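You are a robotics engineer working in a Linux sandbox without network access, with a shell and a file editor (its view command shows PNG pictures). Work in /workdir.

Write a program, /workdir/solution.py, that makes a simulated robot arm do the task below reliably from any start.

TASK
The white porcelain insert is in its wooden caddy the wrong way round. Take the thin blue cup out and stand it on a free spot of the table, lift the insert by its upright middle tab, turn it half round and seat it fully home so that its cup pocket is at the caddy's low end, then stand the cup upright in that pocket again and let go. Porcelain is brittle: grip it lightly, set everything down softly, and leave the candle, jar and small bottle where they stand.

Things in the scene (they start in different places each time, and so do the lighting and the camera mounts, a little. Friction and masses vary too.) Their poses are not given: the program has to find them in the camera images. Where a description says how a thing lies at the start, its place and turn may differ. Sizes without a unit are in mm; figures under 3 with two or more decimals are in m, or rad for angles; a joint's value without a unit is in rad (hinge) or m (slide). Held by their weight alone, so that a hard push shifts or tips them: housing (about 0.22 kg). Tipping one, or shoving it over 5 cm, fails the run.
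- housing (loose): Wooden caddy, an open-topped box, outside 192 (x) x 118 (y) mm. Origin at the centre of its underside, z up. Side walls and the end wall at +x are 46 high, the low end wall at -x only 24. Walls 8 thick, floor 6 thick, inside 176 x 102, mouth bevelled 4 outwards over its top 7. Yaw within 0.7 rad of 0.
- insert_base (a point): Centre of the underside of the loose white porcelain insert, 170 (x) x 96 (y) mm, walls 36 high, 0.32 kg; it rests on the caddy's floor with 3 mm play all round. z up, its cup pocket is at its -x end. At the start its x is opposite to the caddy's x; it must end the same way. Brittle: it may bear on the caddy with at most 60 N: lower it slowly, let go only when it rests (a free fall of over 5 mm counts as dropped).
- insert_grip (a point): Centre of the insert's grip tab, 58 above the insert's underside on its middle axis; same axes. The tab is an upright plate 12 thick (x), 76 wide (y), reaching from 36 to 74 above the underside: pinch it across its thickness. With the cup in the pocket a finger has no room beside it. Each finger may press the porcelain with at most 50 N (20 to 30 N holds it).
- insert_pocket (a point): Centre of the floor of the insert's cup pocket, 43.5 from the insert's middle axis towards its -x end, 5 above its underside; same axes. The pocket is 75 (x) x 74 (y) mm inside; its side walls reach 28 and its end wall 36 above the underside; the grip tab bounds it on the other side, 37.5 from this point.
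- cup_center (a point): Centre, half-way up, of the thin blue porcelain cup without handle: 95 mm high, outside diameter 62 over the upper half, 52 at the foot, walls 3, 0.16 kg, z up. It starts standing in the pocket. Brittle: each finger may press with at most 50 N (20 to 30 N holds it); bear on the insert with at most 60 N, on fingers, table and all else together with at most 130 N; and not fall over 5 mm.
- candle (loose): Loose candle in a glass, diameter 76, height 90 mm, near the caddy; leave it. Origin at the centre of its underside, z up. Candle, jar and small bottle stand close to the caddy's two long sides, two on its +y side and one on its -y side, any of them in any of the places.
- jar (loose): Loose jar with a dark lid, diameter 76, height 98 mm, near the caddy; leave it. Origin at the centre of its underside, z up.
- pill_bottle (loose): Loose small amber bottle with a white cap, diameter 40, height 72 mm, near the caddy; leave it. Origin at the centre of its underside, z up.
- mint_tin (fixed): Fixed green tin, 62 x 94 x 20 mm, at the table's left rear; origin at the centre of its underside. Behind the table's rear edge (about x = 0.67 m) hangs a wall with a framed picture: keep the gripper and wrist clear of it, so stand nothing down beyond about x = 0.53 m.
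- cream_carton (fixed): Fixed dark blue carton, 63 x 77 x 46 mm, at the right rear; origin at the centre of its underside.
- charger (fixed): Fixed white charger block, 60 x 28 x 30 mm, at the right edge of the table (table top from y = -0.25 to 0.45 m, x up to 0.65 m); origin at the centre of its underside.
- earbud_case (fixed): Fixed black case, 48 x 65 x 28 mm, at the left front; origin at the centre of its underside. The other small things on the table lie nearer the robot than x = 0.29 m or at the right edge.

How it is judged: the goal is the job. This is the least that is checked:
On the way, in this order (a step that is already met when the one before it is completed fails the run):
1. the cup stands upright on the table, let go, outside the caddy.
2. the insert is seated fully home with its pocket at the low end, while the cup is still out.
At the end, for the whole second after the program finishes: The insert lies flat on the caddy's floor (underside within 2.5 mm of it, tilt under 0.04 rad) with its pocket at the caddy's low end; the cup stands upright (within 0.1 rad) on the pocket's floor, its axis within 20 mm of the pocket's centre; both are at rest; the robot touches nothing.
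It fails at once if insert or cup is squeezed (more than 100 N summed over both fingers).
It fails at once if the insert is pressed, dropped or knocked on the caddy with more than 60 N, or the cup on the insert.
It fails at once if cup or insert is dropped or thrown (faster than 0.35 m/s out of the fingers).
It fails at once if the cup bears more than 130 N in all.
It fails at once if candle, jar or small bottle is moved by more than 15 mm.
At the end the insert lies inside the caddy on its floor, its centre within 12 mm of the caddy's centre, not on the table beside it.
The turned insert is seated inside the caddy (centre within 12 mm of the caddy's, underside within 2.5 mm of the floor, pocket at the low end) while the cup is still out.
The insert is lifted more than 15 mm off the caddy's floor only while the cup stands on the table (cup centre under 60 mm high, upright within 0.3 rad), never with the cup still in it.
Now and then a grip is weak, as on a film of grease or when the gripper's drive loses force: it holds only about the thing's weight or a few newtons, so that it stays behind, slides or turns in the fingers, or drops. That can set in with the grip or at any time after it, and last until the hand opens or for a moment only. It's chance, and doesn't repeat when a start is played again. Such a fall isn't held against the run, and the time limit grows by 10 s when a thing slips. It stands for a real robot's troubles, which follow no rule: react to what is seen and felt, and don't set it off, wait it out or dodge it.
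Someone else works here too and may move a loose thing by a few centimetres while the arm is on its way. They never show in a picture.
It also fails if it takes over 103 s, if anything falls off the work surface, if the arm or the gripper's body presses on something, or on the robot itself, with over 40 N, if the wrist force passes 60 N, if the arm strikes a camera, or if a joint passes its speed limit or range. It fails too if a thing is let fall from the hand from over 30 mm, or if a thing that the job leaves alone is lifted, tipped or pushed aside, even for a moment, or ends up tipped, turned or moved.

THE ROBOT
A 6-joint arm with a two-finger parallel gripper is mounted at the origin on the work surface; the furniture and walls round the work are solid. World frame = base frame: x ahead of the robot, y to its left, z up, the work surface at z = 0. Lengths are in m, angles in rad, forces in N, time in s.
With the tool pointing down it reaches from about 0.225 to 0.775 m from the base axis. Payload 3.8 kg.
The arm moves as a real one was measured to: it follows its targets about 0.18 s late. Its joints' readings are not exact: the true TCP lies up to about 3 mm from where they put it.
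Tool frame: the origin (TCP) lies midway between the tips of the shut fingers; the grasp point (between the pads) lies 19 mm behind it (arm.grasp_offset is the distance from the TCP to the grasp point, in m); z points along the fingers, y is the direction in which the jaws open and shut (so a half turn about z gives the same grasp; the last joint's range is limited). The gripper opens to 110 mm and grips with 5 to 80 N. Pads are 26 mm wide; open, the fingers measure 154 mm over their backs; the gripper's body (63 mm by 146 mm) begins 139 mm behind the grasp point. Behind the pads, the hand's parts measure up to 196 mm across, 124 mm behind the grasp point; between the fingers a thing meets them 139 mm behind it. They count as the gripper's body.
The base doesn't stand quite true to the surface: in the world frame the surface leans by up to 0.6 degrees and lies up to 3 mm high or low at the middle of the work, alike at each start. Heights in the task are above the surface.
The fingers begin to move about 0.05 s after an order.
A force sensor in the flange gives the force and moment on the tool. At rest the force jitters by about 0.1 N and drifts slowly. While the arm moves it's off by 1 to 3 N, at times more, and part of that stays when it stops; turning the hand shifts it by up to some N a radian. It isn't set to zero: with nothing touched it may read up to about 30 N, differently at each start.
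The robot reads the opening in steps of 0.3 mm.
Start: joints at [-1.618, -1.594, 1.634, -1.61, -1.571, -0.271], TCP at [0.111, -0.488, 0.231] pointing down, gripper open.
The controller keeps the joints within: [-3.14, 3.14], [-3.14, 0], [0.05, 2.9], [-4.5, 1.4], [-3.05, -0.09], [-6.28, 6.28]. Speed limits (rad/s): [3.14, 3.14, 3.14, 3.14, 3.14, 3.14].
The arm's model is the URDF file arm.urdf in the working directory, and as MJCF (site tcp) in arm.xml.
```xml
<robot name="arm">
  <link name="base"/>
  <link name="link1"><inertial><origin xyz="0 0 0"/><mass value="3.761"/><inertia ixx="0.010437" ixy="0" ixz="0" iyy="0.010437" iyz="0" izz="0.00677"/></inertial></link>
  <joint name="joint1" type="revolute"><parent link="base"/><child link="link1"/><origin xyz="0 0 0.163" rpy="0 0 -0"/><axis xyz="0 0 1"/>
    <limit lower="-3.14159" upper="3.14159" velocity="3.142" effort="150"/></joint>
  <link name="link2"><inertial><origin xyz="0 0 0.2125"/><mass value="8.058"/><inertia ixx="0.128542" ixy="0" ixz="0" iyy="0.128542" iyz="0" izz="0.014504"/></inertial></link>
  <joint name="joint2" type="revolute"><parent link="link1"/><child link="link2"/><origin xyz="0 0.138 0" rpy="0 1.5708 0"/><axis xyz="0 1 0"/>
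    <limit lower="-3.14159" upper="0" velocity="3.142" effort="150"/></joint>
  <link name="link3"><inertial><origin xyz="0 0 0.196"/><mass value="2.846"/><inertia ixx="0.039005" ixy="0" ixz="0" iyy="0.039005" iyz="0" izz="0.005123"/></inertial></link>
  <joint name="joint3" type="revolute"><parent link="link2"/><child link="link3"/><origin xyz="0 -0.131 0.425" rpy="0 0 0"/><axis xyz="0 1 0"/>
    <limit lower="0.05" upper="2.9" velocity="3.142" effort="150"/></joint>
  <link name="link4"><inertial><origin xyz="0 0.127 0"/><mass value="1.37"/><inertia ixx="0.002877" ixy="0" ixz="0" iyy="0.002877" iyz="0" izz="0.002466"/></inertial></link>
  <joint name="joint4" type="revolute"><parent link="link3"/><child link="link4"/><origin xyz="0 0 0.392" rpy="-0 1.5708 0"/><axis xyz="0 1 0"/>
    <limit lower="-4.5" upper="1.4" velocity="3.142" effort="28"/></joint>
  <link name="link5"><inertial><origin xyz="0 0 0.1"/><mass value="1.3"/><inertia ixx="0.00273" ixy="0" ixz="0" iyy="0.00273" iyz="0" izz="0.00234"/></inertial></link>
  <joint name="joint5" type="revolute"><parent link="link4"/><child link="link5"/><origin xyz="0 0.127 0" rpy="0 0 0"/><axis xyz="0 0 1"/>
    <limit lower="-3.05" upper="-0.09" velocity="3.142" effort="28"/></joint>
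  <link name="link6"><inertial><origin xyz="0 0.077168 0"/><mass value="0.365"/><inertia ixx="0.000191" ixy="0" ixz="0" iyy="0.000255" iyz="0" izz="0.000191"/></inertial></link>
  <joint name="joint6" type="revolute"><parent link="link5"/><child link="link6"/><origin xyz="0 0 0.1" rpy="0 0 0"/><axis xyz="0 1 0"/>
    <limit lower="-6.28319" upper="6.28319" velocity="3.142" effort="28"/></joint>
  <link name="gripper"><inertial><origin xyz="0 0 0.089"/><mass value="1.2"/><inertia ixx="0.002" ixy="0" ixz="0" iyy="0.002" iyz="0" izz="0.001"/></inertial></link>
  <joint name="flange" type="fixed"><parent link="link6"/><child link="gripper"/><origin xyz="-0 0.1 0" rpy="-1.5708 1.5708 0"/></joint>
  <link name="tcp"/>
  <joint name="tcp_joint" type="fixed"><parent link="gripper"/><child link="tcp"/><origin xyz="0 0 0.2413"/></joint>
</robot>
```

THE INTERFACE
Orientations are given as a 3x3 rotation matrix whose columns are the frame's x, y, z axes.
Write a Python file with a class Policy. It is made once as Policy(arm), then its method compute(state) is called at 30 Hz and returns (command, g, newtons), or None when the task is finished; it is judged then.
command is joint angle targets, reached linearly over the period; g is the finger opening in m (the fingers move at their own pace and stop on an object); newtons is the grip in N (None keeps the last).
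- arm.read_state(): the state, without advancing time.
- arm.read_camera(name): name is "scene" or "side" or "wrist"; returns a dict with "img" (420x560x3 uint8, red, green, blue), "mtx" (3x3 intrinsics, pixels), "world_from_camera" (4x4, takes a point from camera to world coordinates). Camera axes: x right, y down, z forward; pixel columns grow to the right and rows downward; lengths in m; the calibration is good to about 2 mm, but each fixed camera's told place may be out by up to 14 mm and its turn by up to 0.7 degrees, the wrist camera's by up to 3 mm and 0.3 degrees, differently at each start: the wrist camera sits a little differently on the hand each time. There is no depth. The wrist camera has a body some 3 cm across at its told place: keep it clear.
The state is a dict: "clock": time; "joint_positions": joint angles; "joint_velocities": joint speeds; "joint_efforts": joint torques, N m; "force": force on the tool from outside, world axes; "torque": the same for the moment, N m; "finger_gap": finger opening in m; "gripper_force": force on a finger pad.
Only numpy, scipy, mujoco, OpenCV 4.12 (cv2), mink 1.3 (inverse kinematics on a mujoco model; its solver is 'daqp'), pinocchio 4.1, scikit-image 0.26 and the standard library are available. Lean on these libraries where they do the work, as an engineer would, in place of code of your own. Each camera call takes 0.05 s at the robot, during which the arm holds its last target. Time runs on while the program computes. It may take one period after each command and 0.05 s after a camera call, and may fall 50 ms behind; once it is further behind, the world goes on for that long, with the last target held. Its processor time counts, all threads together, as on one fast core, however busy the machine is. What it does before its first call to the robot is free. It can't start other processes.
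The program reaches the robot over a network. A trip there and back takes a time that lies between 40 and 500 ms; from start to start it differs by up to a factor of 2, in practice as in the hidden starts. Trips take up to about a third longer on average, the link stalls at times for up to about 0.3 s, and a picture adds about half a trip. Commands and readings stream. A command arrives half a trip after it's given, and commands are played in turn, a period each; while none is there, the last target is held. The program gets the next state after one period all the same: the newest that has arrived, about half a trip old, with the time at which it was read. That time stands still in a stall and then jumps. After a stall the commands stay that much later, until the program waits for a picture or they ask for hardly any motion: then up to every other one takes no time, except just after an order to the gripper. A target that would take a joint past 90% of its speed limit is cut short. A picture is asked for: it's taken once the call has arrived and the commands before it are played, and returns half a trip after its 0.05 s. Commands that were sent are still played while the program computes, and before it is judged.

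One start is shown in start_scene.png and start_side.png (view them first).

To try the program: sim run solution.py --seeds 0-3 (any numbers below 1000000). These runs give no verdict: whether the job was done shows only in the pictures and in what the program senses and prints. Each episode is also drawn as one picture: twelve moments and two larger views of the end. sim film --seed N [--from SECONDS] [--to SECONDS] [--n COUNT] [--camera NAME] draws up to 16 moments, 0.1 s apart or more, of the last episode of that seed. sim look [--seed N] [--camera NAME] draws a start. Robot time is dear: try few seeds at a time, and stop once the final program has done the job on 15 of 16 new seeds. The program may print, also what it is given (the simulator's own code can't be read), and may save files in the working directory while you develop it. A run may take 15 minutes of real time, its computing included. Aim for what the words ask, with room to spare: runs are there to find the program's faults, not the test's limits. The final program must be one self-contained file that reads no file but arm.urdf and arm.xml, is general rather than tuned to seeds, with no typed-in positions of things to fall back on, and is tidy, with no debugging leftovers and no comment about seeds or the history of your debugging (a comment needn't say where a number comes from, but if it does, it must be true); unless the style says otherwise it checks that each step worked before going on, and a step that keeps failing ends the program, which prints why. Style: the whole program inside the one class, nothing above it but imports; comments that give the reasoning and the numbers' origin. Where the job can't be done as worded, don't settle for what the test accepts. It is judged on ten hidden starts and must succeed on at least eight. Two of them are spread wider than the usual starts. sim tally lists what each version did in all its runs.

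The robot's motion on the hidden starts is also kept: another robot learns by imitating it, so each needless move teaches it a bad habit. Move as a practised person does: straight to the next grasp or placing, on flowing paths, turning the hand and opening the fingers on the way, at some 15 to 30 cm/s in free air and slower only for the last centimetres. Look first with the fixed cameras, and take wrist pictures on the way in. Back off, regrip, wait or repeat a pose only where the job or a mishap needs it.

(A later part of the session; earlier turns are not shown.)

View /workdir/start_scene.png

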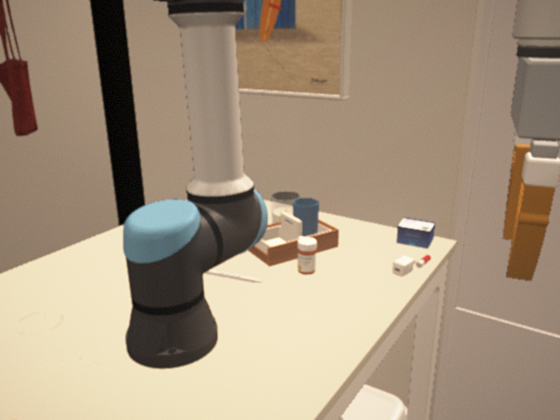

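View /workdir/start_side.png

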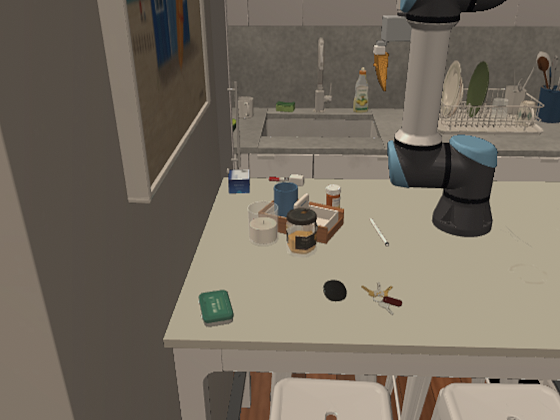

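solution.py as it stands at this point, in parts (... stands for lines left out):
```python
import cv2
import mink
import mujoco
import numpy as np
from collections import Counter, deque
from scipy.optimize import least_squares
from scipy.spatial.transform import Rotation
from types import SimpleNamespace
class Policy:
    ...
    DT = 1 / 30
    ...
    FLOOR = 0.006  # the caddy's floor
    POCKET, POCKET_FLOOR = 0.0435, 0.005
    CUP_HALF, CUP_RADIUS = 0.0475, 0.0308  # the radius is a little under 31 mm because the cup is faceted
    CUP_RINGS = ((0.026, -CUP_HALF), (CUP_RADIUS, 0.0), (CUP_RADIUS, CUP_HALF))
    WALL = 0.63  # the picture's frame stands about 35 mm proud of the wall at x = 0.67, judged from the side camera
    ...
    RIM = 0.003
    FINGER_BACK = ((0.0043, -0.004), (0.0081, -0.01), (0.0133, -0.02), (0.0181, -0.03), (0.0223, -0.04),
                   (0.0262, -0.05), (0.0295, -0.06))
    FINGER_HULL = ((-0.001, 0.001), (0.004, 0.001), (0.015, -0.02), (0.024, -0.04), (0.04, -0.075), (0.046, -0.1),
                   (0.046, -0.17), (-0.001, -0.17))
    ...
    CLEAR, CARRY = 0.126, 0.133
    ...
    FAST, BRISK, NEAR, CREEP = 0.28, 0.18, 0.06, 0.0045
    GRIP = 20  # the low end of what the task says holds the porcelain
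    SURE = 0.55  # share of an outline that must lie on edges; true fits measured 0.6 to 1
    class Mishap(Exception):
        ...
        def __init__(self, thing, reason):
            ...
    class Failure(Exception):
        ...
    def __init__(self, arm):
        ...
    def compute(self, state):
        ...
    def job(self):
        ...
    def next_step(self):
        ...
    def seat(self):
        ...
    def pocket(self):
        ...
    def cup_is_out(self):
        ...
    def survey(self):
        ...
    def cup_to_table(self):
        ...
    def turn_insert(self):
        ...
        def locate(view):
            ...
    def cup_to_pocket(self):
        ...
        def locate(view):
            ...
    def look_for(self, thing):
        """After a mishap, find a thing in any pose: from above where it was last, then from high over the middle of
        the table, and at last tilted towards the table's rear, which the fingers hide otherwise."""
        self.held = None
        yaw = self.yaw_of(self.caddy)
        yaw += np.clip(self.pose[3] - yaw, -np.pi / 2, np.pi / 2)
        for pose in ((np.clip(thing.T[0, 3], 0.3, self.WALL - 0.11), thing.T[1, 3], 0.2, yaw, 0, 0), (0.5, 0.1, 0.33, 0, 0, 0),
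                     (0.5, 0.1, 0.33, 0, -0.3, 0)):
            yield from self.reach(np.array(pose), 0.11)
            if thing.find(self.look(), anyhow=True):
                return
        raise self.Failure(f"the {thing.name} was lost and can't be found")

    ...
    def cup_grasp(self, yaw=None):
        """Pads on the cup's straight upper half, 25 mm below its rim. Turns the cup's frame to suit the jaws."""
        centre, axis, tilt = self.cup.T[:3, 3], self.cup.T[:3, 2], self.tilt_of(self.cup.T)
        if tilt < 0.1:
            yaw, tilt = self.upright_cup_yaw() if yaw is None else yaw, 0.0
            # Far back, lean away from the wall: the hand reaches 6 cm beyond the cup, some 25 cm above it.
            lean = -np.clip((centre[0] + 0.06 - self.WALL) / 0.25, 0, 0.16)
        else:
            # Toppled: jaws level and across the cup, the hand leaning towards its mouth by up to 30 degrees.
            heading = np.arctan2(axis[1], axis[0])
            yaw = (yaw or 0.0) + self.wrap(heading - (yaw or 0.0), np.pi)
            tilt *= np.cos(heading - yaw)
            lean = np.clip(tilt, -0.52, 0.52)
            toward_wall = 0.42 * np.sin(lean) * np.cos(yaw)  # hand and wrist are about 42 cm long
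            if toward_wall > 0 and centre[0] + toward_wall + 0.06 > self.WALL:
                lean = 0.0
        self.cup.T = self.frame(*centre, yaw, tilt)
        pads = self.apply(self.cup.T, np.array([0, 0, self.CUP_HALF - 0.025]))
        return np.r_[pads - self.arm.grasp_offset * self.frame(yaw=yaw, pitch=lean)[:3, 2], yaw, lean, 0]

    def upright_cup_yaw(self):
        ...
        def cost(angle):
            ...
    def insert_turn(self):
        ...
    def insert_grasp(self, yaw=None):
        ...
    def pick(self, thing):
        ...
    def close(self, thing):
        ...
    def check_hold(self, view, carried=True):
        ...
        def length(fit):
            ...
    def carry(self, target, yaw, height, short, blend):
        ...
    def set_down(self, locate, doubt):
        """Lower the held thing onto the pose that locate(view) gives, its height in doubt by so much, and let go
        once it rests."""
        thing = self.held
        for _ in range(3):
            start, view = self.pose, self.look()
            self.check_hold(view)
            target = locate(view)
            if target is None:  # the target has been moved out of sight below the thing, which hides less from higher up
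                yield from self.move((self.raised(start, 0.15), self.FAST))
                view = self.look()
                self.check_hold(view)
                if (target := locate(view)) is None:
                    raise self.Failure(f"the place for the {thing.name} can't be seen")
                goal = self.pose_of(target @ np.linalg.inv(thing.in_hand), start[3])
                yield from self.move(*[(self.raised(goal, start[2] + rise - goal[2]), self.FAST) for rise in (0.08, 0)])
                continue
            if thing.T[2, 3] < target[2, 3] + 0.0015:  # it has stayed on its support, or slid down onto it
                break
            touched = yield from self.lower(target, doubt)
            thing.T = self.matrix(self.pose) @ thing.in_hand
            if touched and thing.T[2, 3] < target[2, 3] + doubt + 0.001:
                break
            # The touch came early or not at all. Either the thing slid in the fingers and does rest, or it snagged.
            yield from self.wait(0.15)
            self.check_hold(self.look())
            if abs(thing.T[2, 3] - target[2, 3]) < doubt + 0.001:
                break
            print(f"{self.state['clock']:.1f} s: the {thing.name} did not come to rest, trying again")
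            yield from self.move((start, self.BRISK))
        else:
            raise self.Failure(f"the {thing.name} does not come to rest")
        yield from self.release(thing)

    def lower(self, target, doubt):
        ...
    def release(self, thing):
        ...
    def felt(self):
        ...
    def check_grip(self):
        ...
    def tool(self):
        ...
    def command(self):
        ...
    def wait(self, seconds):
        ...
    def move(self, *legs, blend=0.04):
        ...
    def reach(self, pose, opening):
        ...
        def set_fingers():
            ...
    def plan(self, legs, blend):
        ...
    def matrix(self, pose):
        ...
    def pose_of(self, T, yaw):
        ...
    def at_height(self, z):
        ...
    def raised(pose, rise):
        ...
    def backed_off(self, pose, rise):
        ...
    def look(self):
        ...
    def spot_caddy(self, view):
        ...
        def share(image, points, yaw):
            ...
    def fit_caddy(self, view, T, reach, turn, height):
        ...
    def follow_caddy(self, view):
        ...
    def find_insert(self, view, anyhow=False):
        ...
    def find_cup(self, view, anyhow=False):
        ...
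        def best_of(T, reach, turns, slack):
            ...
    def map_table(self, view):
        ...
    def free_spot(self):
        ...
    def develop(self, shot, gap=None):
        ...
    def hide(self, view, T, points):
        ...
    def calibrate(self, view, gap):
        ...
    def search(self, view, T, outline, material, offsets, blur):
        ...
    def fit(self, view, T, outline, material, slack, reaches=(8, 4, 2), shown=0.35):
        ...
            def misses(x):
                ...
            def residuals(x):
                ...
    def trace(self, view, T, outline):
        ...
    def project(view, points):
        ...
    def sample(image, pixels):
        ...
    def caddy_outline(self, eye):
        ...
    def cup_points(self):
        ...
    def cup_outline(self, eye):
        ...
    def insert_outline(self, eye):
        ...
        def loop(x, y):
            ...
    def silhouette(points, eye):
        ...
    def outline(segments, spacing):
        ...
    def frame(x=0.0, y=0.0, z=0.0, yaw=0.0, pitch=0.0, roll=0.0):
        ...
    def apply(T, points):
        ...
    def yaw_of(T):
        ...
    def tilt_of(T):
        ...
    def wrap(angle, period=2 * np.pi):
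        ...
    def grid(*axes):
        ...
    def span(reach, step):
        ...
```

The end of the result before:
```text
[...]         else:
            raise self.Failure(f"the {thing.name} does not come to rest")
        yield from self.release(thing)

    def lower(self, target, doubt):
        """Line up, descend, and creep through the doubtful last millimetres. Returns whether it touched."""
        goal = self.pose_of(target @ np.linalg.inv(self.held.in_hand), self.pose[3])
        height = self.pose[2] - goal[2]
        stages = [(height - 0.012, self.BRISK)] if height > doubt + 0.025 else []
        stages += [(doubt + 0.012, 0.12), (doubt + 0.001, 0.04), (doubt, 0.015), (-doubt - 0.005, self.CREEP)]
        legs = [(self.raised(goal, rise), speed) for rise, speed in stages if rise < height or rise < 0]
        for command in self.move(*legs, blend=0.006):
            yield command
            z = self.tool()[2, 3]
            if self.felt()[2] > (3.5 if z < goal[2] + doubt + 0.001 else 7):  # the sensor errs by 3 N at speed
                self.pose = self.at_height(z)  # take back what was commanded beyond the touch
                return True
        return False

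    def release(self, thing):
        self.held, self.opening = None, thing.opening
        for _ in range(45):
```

```bash
cd /workdir; python - <<'E'
s=open('solution.py').read()
def rep(a,b):
    global s
    assert s.count(a)==1,a
    s=s.replace(a,b)
rep('''            yaw, tilt = self.upright_cup_yaw() if yaw is None else yaw, 0.0
''','''            tilt = 0.0
            if yaw is None or not self.cup_is_out():
                yaw = self.upright_cup_yaw()
''')
rep('''        for pose in ((np.clip(thing.T[0, 3], 0.3, self.WALL - 0.11), thing.T[1, 3], 0.2, yaw, 0, 0), (0.5, 0.1, 0.33, 0, 0, 0),
                     (0.5, 0.1, 0.33, 0, -0.3, 0)):
''','''        x, y = np.clip(thing.T[0, 3], 0.3, self.WALL - 0.11), thing.T[1, 3]  # the open hand is 20 cm across
        for pose in ((x, y, 0.2, yaw, 0, 0), (0.5, 0.1, 0.33, 0, 0, 0), (0.5, 0.1, 0.33, 0, -0.3, 0)):
''')
rep("  # the target has been moved out of sight below the thing, which hides less from higher up","  # it has been moved out of sight below the thing, which hides less from higher up")
open('solution.py','w').write(s)
E
sim run solution.py --seeds 100-107
cat > ends.py <<'E'
import sys,glob,cv2,numpy as np,subprocess,os
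o=[]
for s in range(int(sys.argv[1]),int(sys.argv[2])+1):
    f=max(glob.glob(f'pics/film_*_{s}.png'),key=os.path.getmtime); im=cv2.imread(f)
    st=cv2.imread(subprocess.run(['sim','look','--seed',str(s),'--camera','side'],capture_output=True,text=True).stdout.split()[-1])
    w=cv2.resize(im[675:,:600],(560,420)); e=cv2.resize(im[675:,600:],(560,420))
    c=lambda x:cv2.resize(x[150:330,190:390],(400,360),interpolation=cv2.INTER_CUBIC)
    r=np.hstack([c(st),c(e),w[:360,120:470]]); cv2.putText(r,str(s),(5,25),0,.9,(255,0,255),2); o.append(r)
cv2.imwrite('v.png',np.vstack([np.hstack(o[i:i+2]) for i in range(0,len(o),2)]))
E
python ends.py 100 107
```

View /workdir/v.png

```text
seed 100: ran (29.39 s, 0.56 s of it while the program computed)
  peaks (forces smoothed over 0.04 s; joint_speed as a share of its limit): {'wrist_N': 17.62, 'joint_speed': 0.63}
  printed:
    5.9 s: weak grip on the cup, gripping again
seed 101: ran (32.12 s, 0.62 s of it while the program computed)
  peaks (forces smoothed over 0.04 s; joint_speed as a share of its limit): {'wrist_N': 16.3, 'joint_speed': 0.63}
  printed:
    6.8 s: weak grip on the cup, gripping again
seed 102: ran (28.17 s, 0.53 s of it while the program computed)
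  peaks (forces smoothed over 0.04 s; joint_speed as a share of its limit): {'wrist_N': 17.24, 'joint_speed': 0.63}
seed 103: ran (28.56 s, 0.42 s of it while the program computed)
  peaks (forces smoothed over 0.04 s; joint_speed as a share of its limit): {'wrist_N': 14.41, 'joint_speed': 0.63}
  printed:
    21.0 s: weak grip on the cup, gripping again
seed 104: ran (27.58 s, 0.52 s of it while the program computed)
  peaks (forces smoothed over 0.04 s; joint_speed as a share of its limit): {'wrist_N': 14.31, 'joint_speed': 0.63}
seed 105: ran (27.96 s, 0.57 s of it while the program computed)
  peaks (forces smoothed over 0.04 s; joint_speed as a share of its limit): {'wrist_N': 14.51, 'joint_speed': 0.63}
seed 106: ran (26.87 s, 0.52 s of it while the program computed)
  peaks (forces smoothed over 0.04 s; joint_speed as a share of its limit): {'wrist_N': 16.93, 'joint_speed': 0.63}
seed 107: ran (27.83 s, 0.51 s of it while the program computed)
  peaks (forces smoothed over 0.04 s; joint_speed as a share of its limit): {'wrist_N': 16.42, 'joint_speed': 0.63}
seed 100 drawn, picture: /workdir/pics/film_38_100.png
seed 101 drawn, picture: /workdir/pics/film_38_101.png
seed 102 drawn, picture: /workdir/pics/film_38_102.png
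seed 103 drawn, picture: /workdir/pics/film_38_103.png
seed 104 drawn, picture: /workdir/pics/film_38_104.png
seed 105 drawn, picture: /workdir/pics/film_38_105.png
seed 106 drawn, picture: /workdir/pics/film_38_106.png
seed 107 drawn, picture: /workdir/pics/film_38_107.png
8 run
```

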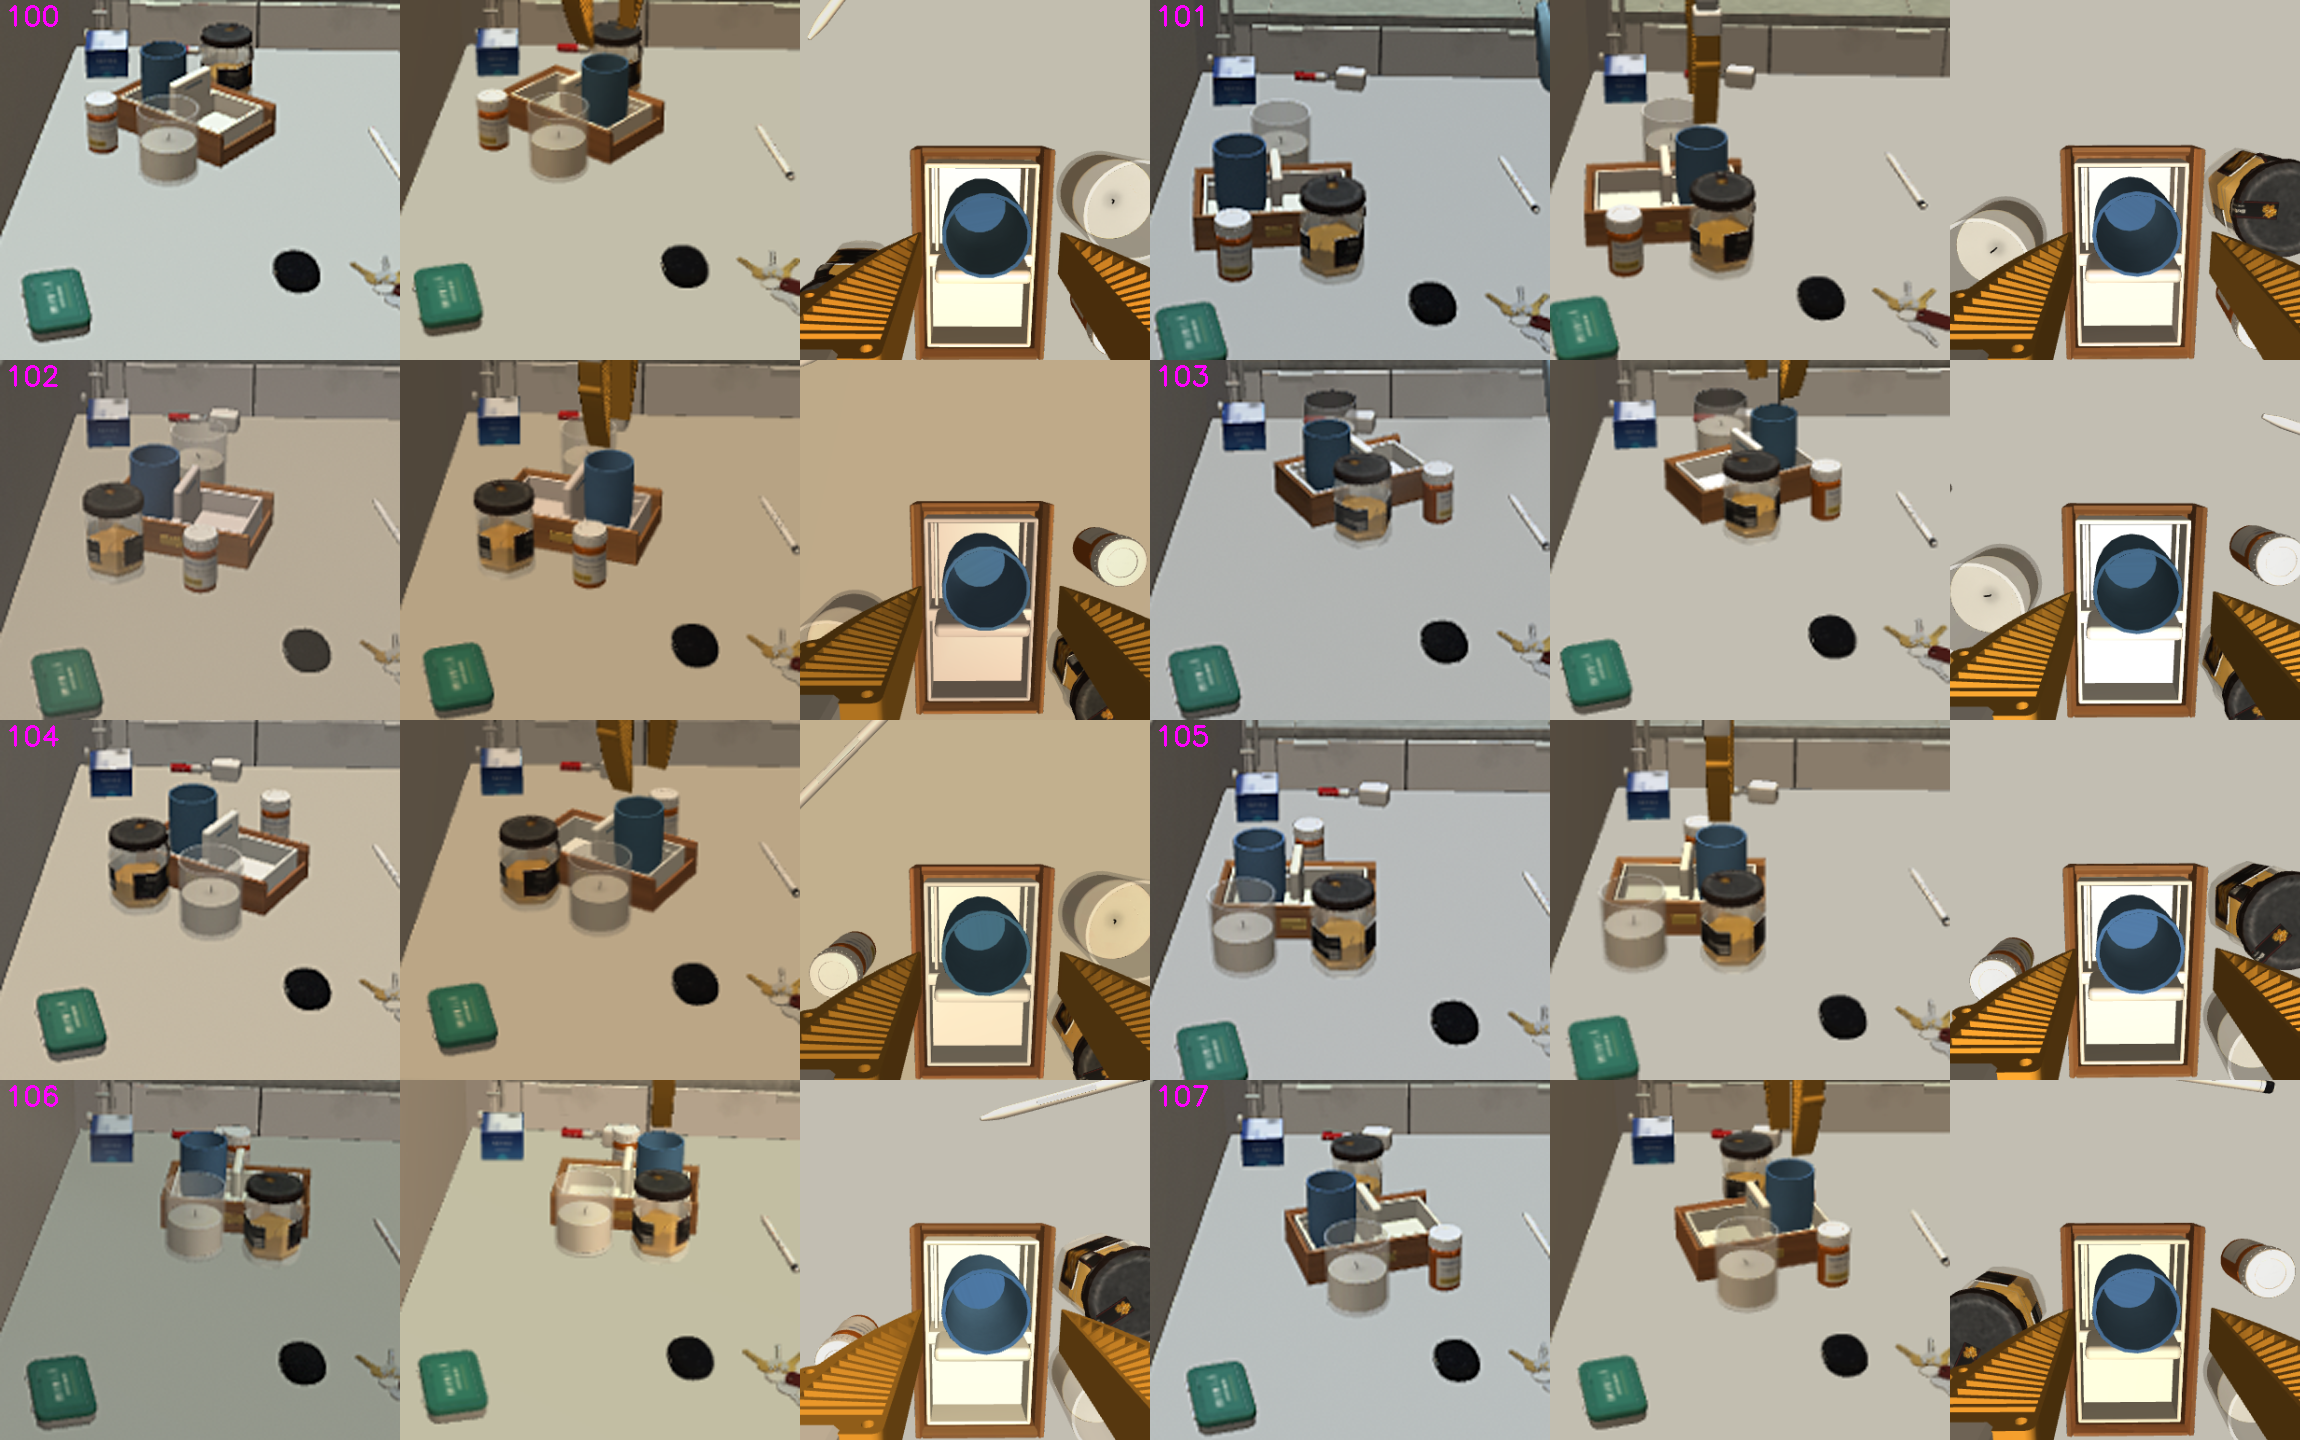

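```bash
cd /workdir; python - <<'E'
import pickle,glob,numpy as np
for f in sorted(glob.glob('old/r_*')):
    L=pickle.load(open(f,'rb'))['log']; o=[]; 
    for i in range(3,len(L)):
        st=L[i][0]
        if L[i][2]==0 and L[i-1][0]['gripper_force']>=15.5 and st['gripper_force']<15.5 and not 14.4<L[min(i+3,len(L)-1)][0]['gripper_force']<15.1 and not 11.95<L[i+3][0]['gripper_force']<12.05:
            o.append('%.1f: '%st['clock']+' '.join('%.0f'%l[0]['gripper_force'] for l in L[i-2:i+16]))
    if o: print(f,o)
E
```

```text
old/r_179921454508.pkl ['5.7: 22 23 9 6 5 5 5 5 5 5 5 5 5 5 5 5 4 0']
old/r_179921472006.pkl ['6.0: 0 22 12 5 4 4 4 4 4 4 4 4 4 4 4 22 22 22']
old/r_179921483835.pkl ['20.8: 0 22 14 12 12 12 12 12 12 12 12 12 12 12 12 12 12 12']
old/r_1799215217889.pkl ['7.3: 20 20 1 0 0 0 0 0 0 0 0 0 0 0 0 0 0 0']
old/r_1799215259316.pkl ['14.6: 20 20 0 0 1 0 0 0 0 0 0 0 0 0 0 0 0 0']
old/r_1799215322299.pkl ['7.2: 20 20 0 0 0 0 0 0 0 0 0 0 0 0 0 0 0 0', '24.4: 20 20 8 8 8 8 8 8 8 8 8 8 8 8 8 8 8 8']
old/r_1799215372512.pkl ['12.9: 20 20 6 8 8 8 8 8 8 8 8 8 8 8 8 8 8 8', '15.9: 20 20 0 0 0 0 0 0 0 0 0 0 0 0 0 0 0 0']
old/r_1799215959512.pkl ['20.6: 0 20 15 6 6 5 5 5 5 5 5 5 0 0 0 0 0 0']
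old/r_1799215970910.pkl ['6.2: 20 17 13 13 13 20 20 20 20 20 20 20 20 20 20 20 20 20']
```

```bash
cd /workdir; sim run solution.py --seeds 108-115 | grep -v drawn; python ends.py 108 115
```

View /workdir/v.png

```text
seed 108: ran (29.43 s, 0.58 s of it while the program computed)
  peaks (forces smoothed over 0.04 s; joint_speed as a share of its limit): {'wrist_N': 16.04, 'joint_speed': 0.63}
  printed:
    21.6 s: weak grip on the cup, gripping again
seed 109: ran (26.79 s, 0.57 s of it while the program computed)
  peaks (forces smoothed over 0.04 s; joint_speed as a share of its limit): {'wrist_N': 14.77, 'joint_speed': 0.63}
seed 110: ran (31.27 s, 0.62 s of it while the program computed)
  peaks (forces smoothed over 0.04 s; joint_speed as a share of its limit): {'wrist_N': 29.03, 'joint_speed': 0.63}
seed 111: ran (26.97 s, 0.61 s of it while the program computed)
  peaks (forces smoothed over 0.04 s; joint_speed as a share of its limit): {'wrist_N': 13.14, 'joint_speed': 0.63}
seed 112: ran (29.25 s, 0.63 s of it while the program computed)
  peaks (forces smoothed over 0.04 s; joint_speed as a share of its limit): {'wrist_N': 21.75, 'joint_speed': 0.63}
  printed:
    21.5 s: weak grip on the cup, gripping again
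seed 113: ran (28.47 s, 0.5 s of it while the program computed)
  peaks (forces smoothed over 0.04 s; joint_speed as a share of its limit): {'wrist_N': 14.41, 'joint_speed': 0.63}
seed 114: ran (26.48 s, 0.62 s of it while the program computed)
  peaks (forces smoothed over 0.04 s; joint_speed as a share of its limit): {'wrist_N': 12.42, 'joint_speed': 0.63}
seed 115: ran (28.02 s, 0.49 s of it while the program computed)
  peaks (forces smoothed over 0.04 s; joint_speed as a share of its limit): {'wrist_N': 20.53, 'joint_speed': 0.63}
8 run
```

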